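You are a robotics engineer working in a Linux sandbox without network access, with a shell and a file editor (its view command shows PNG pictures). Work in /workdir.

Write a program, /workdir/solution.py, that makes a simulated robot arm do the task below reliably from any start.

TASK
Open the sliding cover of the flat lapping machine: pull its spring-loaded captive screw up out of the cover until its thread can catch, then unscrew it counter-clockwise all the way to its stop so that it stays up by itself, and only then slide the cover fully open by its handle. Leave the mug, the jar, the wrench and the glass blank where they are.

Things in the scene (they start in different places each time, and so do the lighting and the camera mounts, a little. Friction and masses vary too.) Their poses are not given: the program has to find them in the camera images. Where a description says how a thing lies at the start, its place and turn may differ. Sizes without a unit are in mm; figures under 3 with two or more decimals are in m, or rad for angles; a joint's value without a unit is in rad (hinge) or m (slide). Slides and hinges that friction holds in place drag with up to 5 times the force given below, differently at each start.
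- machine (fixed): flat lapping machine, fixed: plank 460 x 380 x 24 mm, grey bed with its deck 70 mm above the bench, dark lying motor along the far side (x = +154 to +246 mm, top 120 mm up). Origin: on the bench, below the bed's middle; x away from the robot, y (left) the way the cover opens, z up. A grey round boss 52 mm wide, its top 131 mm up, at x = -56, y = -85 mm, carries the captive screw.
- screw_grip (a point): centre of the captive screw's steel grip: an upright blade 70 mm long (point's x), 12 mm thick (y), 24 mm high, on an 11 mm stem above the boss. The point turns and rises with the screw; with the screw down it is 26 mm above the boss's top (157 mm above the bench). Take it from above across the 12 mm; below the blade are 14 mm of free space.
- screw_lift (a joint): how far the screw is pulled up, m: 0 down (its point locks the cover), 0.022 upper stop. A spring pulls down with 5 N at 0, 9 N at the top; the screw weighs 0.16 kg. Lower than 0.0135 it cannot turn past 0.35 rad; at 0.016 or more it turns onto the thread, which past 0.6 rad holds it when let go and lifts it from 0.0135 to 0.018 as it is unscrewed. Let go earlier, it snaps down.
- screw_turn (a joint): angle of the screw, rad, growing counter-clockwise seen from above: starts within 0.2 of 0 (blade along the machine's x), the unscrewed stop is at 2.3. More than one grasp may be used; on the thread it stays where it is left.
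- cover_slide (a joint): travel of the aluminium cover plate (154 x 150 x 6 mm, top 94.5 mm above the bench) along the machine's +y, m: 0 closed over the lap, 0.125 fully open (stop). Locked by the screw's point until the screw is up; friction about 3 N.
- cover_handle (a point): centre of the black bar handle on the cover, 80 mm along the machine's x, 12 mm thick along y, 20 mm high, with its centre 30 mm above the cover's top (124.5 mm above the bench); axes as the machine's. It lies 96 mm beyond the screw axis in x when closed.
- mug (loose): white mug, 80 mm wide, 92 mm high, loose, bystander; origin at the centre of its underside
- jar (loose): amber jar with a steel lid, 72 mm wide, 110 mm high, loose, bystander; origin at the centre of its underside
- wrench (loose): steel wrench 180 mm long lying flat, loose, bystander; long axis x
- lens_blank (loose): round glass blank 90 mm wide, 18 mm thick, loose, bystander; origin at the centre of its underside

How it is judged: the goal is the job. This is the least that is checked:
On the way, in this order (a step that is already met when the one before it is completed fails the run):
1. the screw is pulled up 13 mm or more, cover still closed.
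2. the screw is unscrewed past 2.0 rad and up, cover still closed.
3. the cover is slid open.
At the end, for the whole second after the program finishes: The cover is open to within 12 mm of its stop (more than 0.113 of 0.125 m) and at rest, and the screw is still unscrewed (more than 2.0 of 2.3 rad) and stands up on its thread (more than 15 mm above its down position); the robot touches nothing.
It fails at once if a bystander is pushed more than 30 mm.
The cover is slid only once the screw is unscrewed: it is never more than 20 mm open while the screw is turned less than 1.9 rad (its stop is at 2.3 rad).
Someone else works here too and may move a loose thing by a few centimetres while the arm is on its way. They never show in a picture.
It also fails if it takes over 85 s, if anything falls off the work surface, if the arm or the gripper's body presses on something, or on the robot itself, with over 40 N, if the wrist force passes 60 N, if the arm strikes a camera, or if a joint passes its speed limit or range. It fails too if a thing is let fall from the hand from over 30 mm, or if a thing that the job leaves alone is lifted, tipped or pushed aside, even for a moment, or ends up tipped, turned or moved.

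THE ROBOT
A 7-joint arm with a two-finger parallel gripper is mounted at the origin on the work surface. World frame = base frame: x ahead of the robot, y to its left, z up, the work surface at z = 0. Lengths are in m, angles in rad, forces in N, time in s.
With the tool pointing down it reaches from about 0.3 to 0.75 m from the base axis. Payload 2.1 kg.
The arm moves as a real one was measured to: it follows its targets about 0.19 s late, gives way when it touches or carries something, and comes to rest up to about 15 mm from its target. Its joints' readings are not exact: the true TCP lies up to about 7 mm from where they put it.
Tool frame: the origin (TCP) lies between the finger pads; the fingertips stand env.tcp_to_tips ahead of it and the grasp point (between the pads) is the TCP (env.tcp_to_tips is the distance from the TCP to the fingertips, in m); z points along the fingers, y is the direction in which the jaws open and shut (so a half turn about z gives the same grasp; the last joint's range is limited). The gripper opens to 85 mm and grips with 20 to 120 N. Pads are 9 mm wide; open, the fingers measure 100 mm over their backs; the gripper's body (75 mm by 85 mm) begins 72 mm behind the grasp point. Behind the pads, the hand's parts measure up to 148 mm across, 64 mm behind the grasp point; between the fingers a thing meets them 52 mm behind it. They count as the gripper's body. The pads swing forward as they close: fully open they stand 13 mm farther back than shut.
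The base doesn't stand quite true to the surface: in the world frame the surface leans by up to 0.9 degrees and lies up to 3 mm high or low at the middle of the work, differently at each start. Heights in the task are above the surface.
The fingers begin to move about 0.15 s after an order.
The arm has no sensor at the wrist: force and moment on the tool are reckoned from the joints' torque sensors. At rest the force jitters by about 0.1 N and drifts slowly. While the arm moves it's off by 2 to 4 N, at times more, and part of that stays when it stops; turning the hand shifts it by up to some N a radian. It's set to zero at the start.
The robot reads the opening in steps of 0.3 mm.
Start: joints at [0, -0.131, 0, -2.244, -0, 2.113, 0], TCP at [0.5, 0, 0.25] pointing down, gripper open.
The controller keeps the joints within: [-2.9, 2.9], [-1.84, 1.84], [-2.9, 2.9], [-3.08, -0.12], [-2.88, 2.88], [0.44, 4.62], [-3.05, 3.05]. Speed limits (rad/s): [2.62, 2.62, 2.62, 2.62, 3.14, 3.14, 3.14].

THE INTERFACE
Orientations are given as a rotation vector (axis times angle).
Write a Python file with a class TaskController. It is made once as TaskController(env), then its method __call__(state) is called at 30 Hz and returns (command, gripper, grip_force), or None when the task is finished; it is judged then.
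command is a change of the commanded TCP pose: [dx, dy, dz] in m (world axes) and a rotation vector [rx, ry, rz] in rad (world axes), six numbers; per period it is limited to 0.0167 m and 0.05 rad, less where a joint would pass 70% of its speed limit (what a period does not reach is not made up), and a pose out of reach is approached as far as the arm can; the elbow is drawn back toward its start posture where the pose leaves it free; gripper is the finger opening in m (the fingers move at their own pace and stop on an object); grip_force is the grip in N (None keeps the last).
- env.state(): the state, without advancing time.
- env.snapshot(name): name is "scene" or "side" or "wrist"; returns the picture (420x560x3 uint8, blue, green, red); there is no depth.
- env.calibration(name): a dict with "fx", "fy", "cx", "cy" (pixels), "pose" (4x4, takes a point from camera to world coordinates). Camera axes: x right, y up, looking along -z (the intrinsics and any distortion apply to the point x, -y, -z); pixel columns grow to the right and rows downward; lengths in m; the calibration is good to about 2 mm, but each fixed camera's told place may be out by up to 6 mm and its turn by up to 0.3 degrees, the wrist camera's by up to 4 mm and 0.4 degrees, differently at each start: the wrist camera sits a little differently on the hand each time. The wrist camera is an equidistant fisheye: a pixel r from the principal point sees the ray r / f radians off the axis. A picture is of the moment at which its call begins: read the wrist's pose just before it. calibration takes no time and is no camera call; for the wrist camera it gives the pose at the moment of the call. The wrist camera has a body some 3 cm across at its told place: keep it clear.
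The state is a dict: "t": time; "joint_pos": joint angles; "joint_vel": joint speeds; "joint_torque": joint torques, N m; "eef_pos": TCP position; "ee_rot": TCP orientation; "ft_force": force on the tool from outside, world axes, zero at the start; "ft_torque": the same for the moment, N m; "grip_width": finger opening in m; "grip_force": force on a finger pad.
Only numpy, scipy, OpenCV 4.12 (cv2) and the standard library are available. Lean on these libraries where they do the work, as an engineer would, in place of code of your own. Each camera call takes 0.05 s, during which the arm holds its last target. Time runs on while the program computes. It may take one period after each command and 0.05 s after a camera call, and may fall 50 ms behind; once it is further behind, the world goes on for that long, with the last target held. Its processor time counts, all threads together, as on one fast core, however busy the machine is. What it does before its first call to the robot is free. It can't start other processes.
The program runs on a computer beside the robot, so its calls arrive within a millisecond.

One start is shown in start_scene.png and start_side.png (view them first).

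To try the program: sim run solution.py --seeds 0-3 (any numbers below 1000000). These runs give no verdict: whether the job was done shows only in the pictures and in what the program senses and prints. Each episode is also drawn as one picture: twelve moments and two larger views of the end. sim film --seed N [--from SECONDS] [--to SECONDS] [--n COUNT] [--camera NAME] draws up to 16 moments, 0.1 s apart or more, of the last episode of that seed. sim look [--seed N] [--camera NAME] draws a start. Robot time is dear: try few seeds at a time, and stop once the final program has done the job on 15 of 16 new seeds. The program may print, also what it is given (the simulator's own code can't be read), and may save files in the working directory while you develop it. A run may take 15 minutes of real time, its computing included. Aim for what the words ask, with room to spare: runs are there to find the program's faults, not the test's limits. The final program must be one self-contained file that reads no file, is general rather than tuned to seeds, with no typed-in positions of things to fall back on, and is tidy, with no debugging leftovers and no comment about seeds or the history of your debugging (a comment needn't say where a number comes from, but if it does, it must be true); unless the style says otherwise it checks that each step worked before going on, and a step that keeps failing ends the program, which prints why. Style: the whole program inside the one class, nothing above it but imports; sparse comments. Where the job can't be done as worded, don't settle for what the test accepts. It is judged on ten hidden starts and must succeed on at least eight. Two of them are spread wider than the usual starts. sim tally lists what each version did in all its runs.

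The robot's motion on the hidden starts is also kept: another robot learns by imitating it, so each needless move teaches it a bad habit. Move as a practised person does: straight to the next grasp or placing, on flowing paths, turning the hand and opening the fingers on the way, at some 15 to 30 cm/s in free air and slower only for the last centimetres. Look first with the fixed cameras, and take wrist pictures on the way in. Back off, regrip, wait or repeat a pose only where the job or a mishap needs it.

View /workdir/start_scene.png

View /workdir/start_side.png

```bash
cd /workdir; ls -la; sim --help; sim run --help; sim look --help; sim film --help; nproc; python3 -c "import cv2,scipy,numpy;print(cv2.__version__,scipy.__version__,numpy.__version__)"
```

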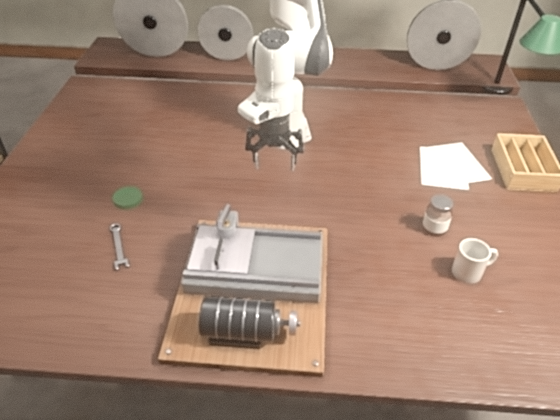

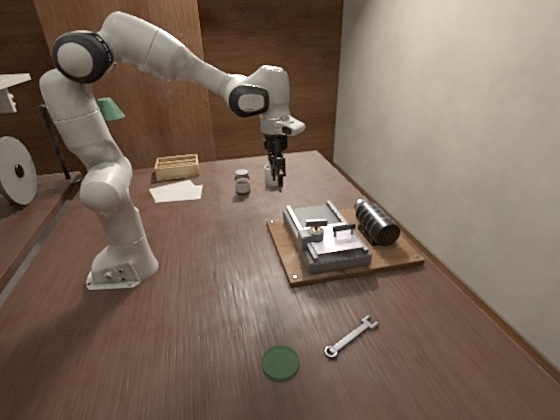

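```text
total 616
drwxr-xr-x  3 agent agent   4096 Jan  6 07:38 .
drwxr-xr-x 23 root  root    4096 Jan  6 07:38 ..
drwxr-xr-x  2 agent agent   4096 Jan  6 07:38 pics
-rw-r--r--  1 agent agent 303742 Jan  1  1970 start_scene.png
-rw-r--r--  1 agent agent 307905 Jan  1  1970 start_side.png
usage: sim [-h] {run,look,film,tally} ...

positional arguments:
  {run,look,film,tally}

options:
  -h, --help            show this help message and exit
usage: sim run [-h] [--seeds SEEDS] [--film] program

positional arguments:
  program

options:
  -h, --help     show this help message and exit
  --seeds SEEDS
  --film
usage: sim look [-h] [--seed SEED] [--camera CAMERA]

options:
  -h, --help       show this help message and exit
  --seed SEED
  --camera CAMERA
usage: sim film [-h] [--seed SEED] [--from START] [--to STOP] [--n N]
                [--camera CAMERA]

options:
  -h, --help       show this help message and exit
  --seed SEED
  --from START
  --to STOP
  --n N
  --camera CAMERA
4
4.12.0 1.16.1 2.3.5
```

```bash
cd /workdir; mkdir -p data; cat > probe.py <<'E'
import numpy as np, cv2, pickle, os, time
class TaskController:
    def __init__(s, env):
        s.env=env
        d={}
        for n in ("scene","side","wrist"):
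            c=env.calibration(n); d[n]=(env.snapshot(n),c)
        d['state']=env.state()
        k=len([f for f in os.listdir('data') if f.startswith('p')])
        pickle.dump(d,open(f'data/p{k}.pkl','wb'))
        if k==0:
            print({n:d[n][1] for n in ("scene","side","wrist")}, d['state'], env.tcp_to_tips, [a for a in dir(env) if a[0]!='_'])
    def __call__(s,st): return None
E
sim run probe.py --seeds 0-3; ls data pics; sim look --seed 5 --camera wrist
```

```text
seed 0: ran (1.45 s)
  peaks (forces smoothed over 0.04 s; joint_speed as a share of its limit): {'wrist_N': 0.04, 'joint_speed': 0.0}
seed 1: ran (1.45 s)
  peaks (forces smoothed over 0.04 s; joint_speed as a share of its limit): {'wrist_N': 0.04, 'joint_speed': 0.0}
seed 2: ran (1.45 s)
  peaks (forces smoothed over 0.04 s; joint_speed as a share of its limit): {'wrist_N': 0.03, 'joint_speed': 0.0}
  printed:
    {'scene': {'fx': 510.00644257468974, 'fy': 510.00644257468974, 'cx': 283.52936584748437, 'cy': 200.48645805712573, 'pose': array([[-0.06587687, -0.67576778,  0.73416493,  1.55105066],
           [ 0.99780822, -0.04000854,  0.0527075 ,  0.09160014],
           [-0.00624516,  0.73602801,  0.67692228,  1.07907099],
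           [ 0.        ,  0.        ,  0.        ,  1.        ]])}, 'side': {'fx': 326.8738545926993, 'fy': 326.8738545926993, 'cx': 275.0699376495363, 'cy': 210.07269888490498, 'pose': array([[ 0.97858015,  0.09975133, -0.18008487,  0.29385525],
           [-0.20550571,  0.52507953, -0.82586857, -0.9347266 ],
           [ 0.01217739,  0.84518706,  0.53433188,  0.72337719],
           [ 0.        ,  0.        ,  0.        ,  1.        ]])}, 'wrist': {'fx': 325.19226210127806, 'fy': 325.19226210127806, 'cx': 282.22994530144, 'cy': 211.86701233630714, 'pose': array([[ 1.07466797e-04, -9.64991438e-01, -2.62281364e-01,
             4.26421106e-01],
           [ 9.99999991e-01,  1.23190833e-04, -4.35078673e-05,
            -1.52223380e-02],
           [ 7.42953791e-05, -2.62281357e-01,  9.64991443e-01,
             4.02795628e-01],
           [ 0.00000000e+00,  0.00000000e+00,  0.00000000e+00,
             1.00000000e+00]])}} {'t': 0.15, 'joint_pos': array([ 1.02204536e-05, -1.31792465e-01,  9.17202347e-06, -2.24289106e+00,
            2.29866816e-06,  2.11278064e+00,  1.08354186e-05]), 'joint_vel': array([-0.00084845,  0.00011344,  0.00022276, -0.00038935, -0.00060607,
            0.00042027, -0.00041936]), 'joint_torque': array([ -0.22994796, -26.24591972,  -0.40295603,  22.94864548,
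             0.62717185,   2.35320195,  -0.04367941]), 'eef_pos': array([5.00466523e-01, 1.00126075e-05, 2.51043848e-01]), 'ee_rot': array([-3.14159075e+00, -1.14580883e-05, -2.64214722e-03]), 'ft_force': array([-0.05827003, -0.02975098, -0.05522623]), 'ft_torque': array([ 0.01194185, -0.00393976, -0.00498058]), 'grip_force': 0.0, 'grip_width': 0.08533} 0.019 ['IKError', 'calibration', 'snapshot', 'state', 'tcp_to_tips']
seed 3: ran (1.45 s)
  peaks (forces smoothed over 0.04 s; joint_speed as a share of its limit): {'wrist_N': 0.02, 'joint_speed': 0.0}
4 run
data:
p0.pkl
p1.pkl
p2.pkl
p3.pkl

pics:
picture: /workdir/pics/look_1.png
```

```bash
cd /workdir; cat > v.py <<'E'
import pickle,cv2,numpy as np
rows=[]
for k in range(4):
    d=pickle.load(open(f'data/p{k}.pkl','rb'))
    rows.append(np.hstack([d[n][0] for n in ('scene','side','wrist')]))
    for n in ('scene','side','wrist'):
        c=d[n][1]; print(k,n,c.keys(),round(c['fx']),np.round(c['pose'][:3,3],3),np.round(c['pose'][:3,2],3))
cv2.imwrite('a.png',np.vstack(rows))
E
python3 v.py
```

View /workdir/a.png

```text
0 scene dict_keys(['fx', 'fy', 'cx', 'cy', 'pose']) 510 [1.551 0.092 1.079] [0.734 0.053 0.677]
0 side dict_keys(['fx', 'fy', 'cx', 'cy', 'pose']) 327 [ 0.294 -0.935  0.723] [-0.18  -0.826  0.534]
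0 wrist dict_keys(['fx', 'fy', 'cx', 'cy', 'pose']) 325 [ 0.426 -0.015  0.403] [-0.262 -0.     0.965]
1 scene dict_keys(['fx', 'fy', 'cx', 'cy', 'pose']) 510 [1.55  0.076 1.039] [0.752 0.026 0.658]
1 side dict_keys(['fx', 'fy', 'cx', 'cy', 'pose']) 327 [ 0.308 -0.93   0.716] [-0.158 -0.835  0.527]
1 wrist dict_keys(['fx', 'fy', 'cx', 'cy', 'pose']) 325 [ 0.426 -0.015  0.403] [-0.262 -0.     0.965]
2 scene dict_keys(['fx', 'fy', 'cx', 'cy', 'pose']) 510 [1.537 0.083 1.091] [0.725 0.048 0.687]
2 side dict_keys(['fx', 'fy', 'cx', 'cy', 'pose']) 327 [ 0.269 -0.925  0.689] [-0.185 -0.839  0.511]
2 wrist dict_keys(['fx', 'fy', 'cx', 'cy', 'pose']) 325 [ 0.426 -0.015  0.403] [-0.262 -0.     0.965]
3 scene dict_keys(['fx', 'fy', 'cx', 'cy', 'pose']) 510 [1.535 0.088 1.093] [0.734 0.04  0.678]
3 side dict_keys(['fx', 'fy', 'cx', 'cy', 'pose']) 327 [ 0.3   -0.951  0.693] [-0.167 -0.846  0.506]
3 wrist dict_keys(['fx', 'fy', 'cx', 'cy', 'pose']) 325 [ 0.426 -0.015  0.403] [-0.262 -0.     0.965]
```

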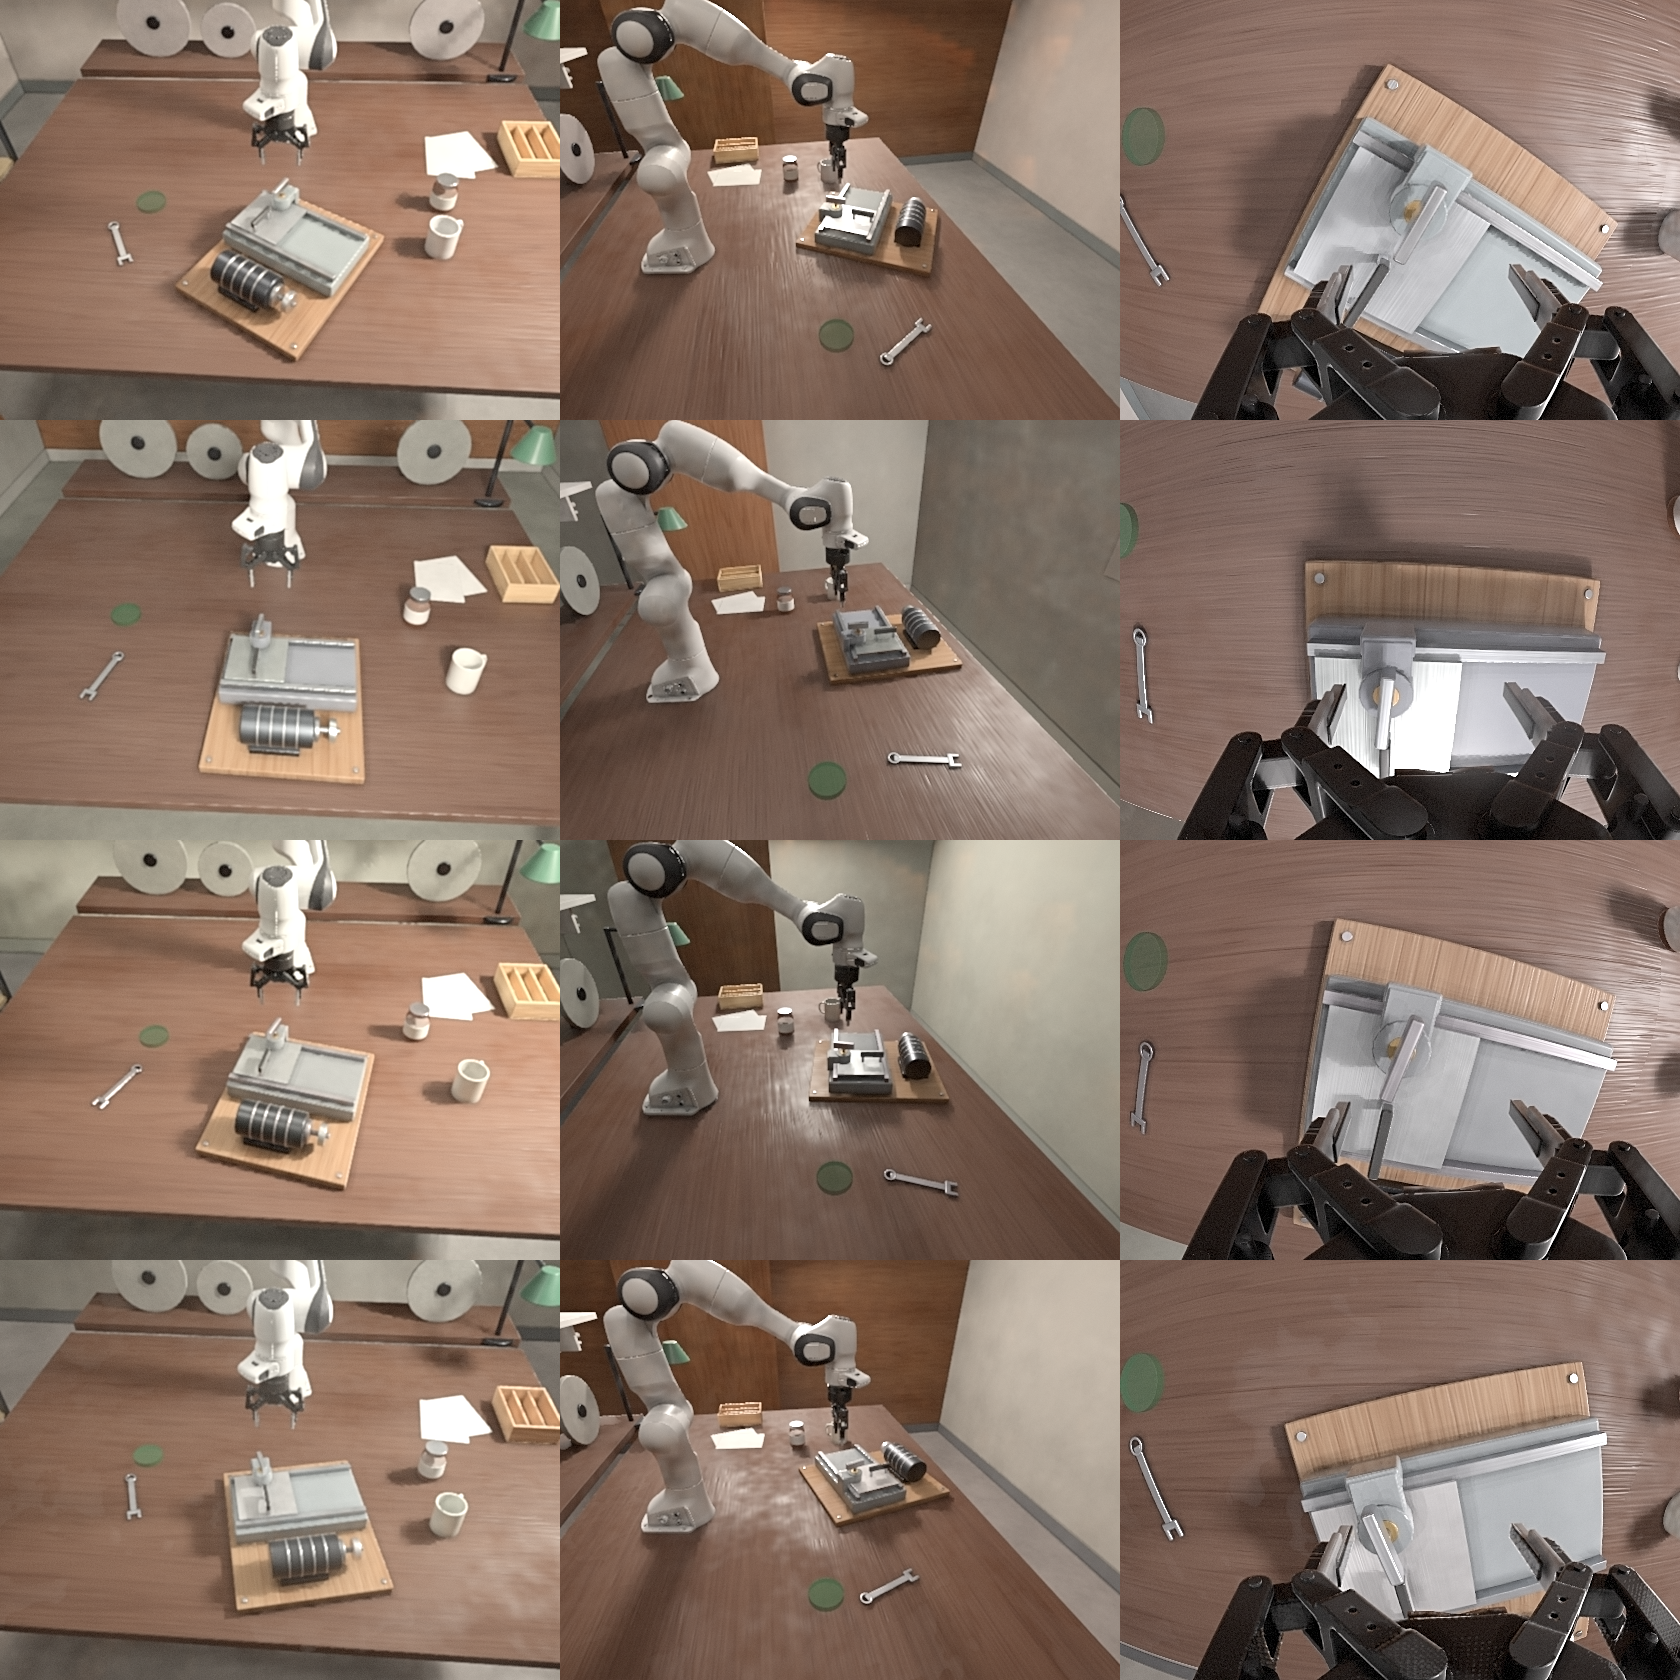

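```bash
cd /workdir; cat > v.py <<'E'
import pickle,cv2,numpy as np
d=pickle.load(open(f'data/p2.pkl','rb'))
a=cv2.resize(d['scene'][0][160:360,180:400],None,fx=4,fy=4,interpolation=cv2.INTER_CUBIC)
b=cv2.resize(d['side'][0][170:270,240:400],None,fx=8,fy=8,interpolation=cv2.INTER_CUBIC)[:, :1280]
cv2.imwrite('a.png',np.hstack([a,b]))
d0=pickle.load(open(f'data/p0.pkl','rb'))
cv2.imwrite('b.png',np.hstack([cv2.resize(x['wrist'][0][50:370,150:510],None,fx=2.8,fy=2.8,interpolation=cv2.INTER_CUBIC) for x in (d,d0)]))
E
python3 v.py
```

View /workdir/a.png

View /workdir/b.png

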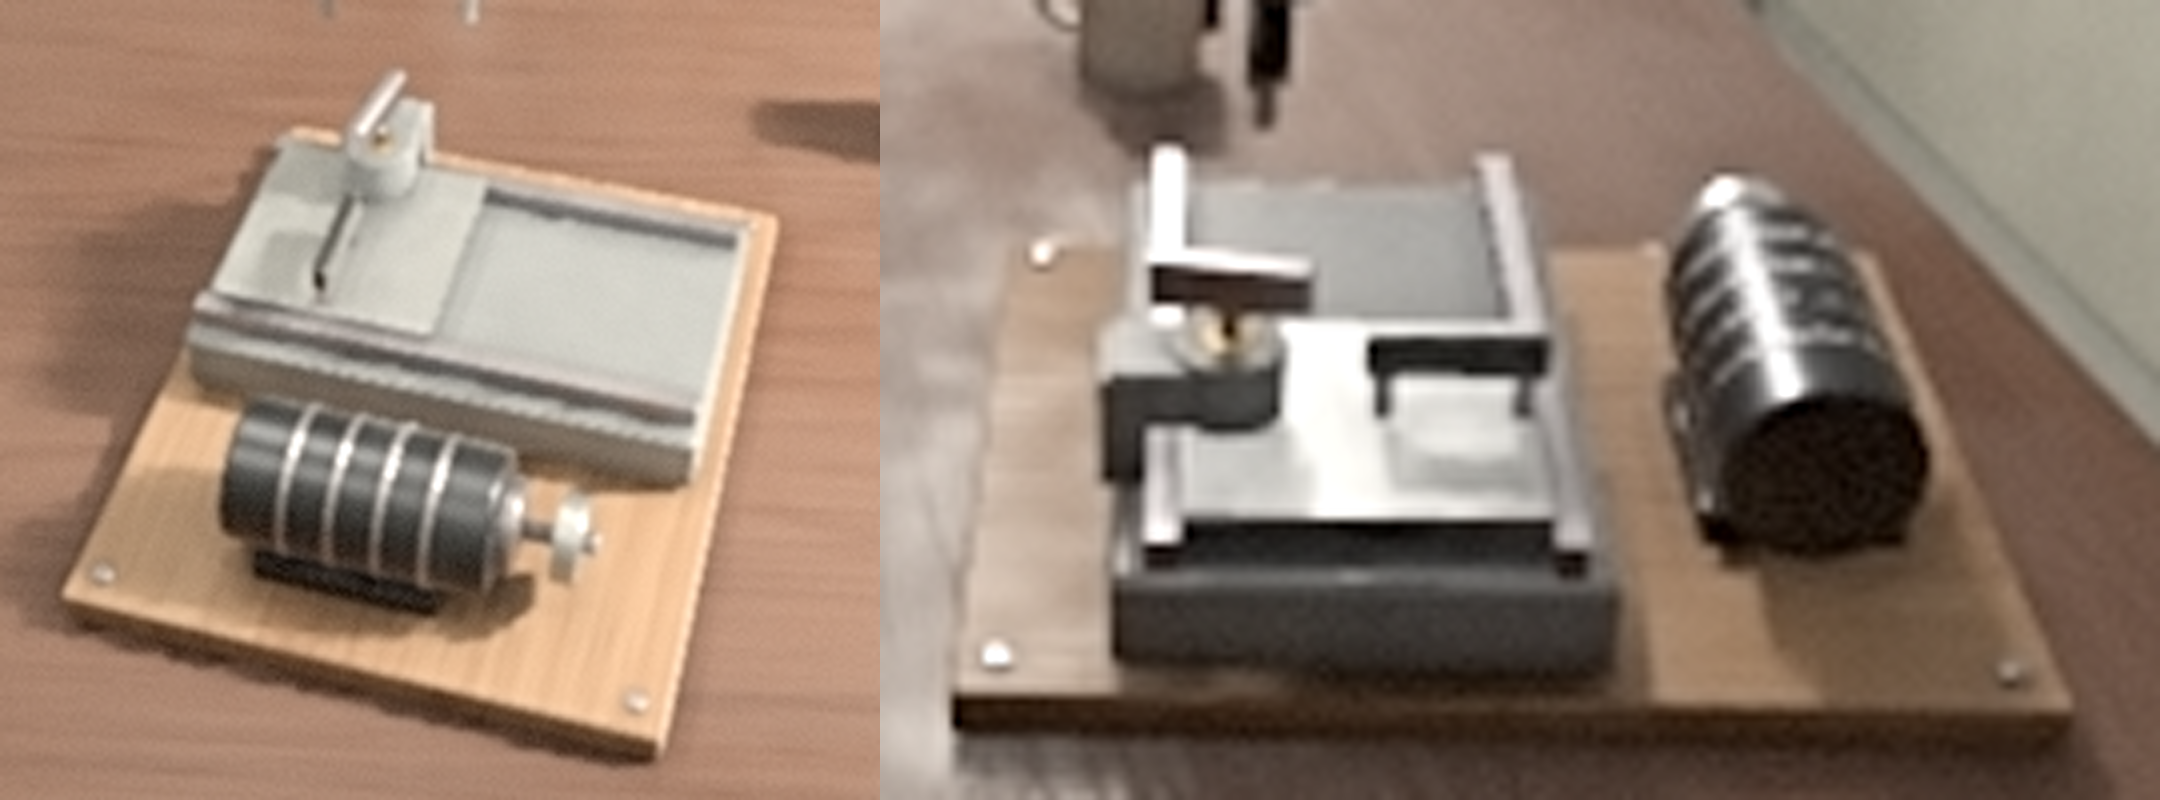

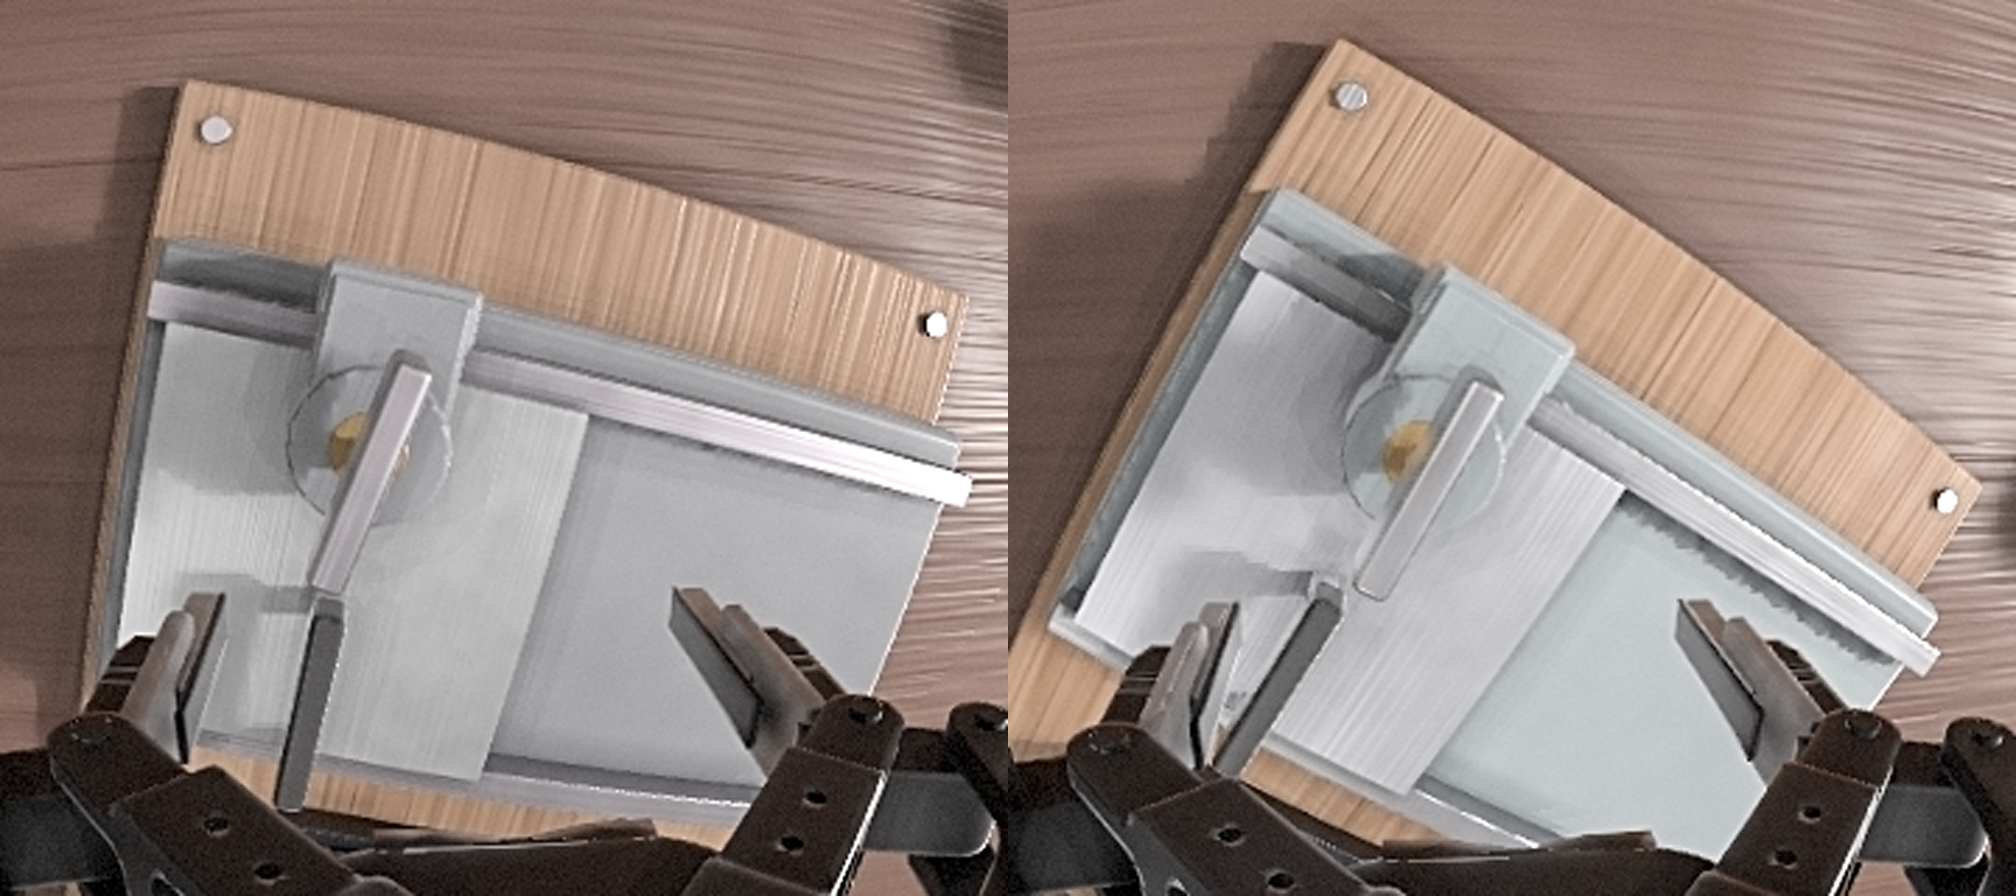

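```bash
cd /workdir; sim run probe.py --seeds 4-15 | grep -c ran; cat > v.py <<'E'
import pickle,cv2,numpy as np
ims=[]
for k in range(4,16):
    d=pickle.load(open(f'data/p{k}.pkl','rb'))
    ims.append(np.hstack([d['scene'][0][120:420,100:460],cv2.resize(d['wrist'][0],(400,300))]))
cv2.imwrite('a.png',np.vstack([np.hstack(ims[i:i+3]) for i in range(0,12,3)]))
E
python3 v.py
```

View /workdir/a.png

```text
12
```

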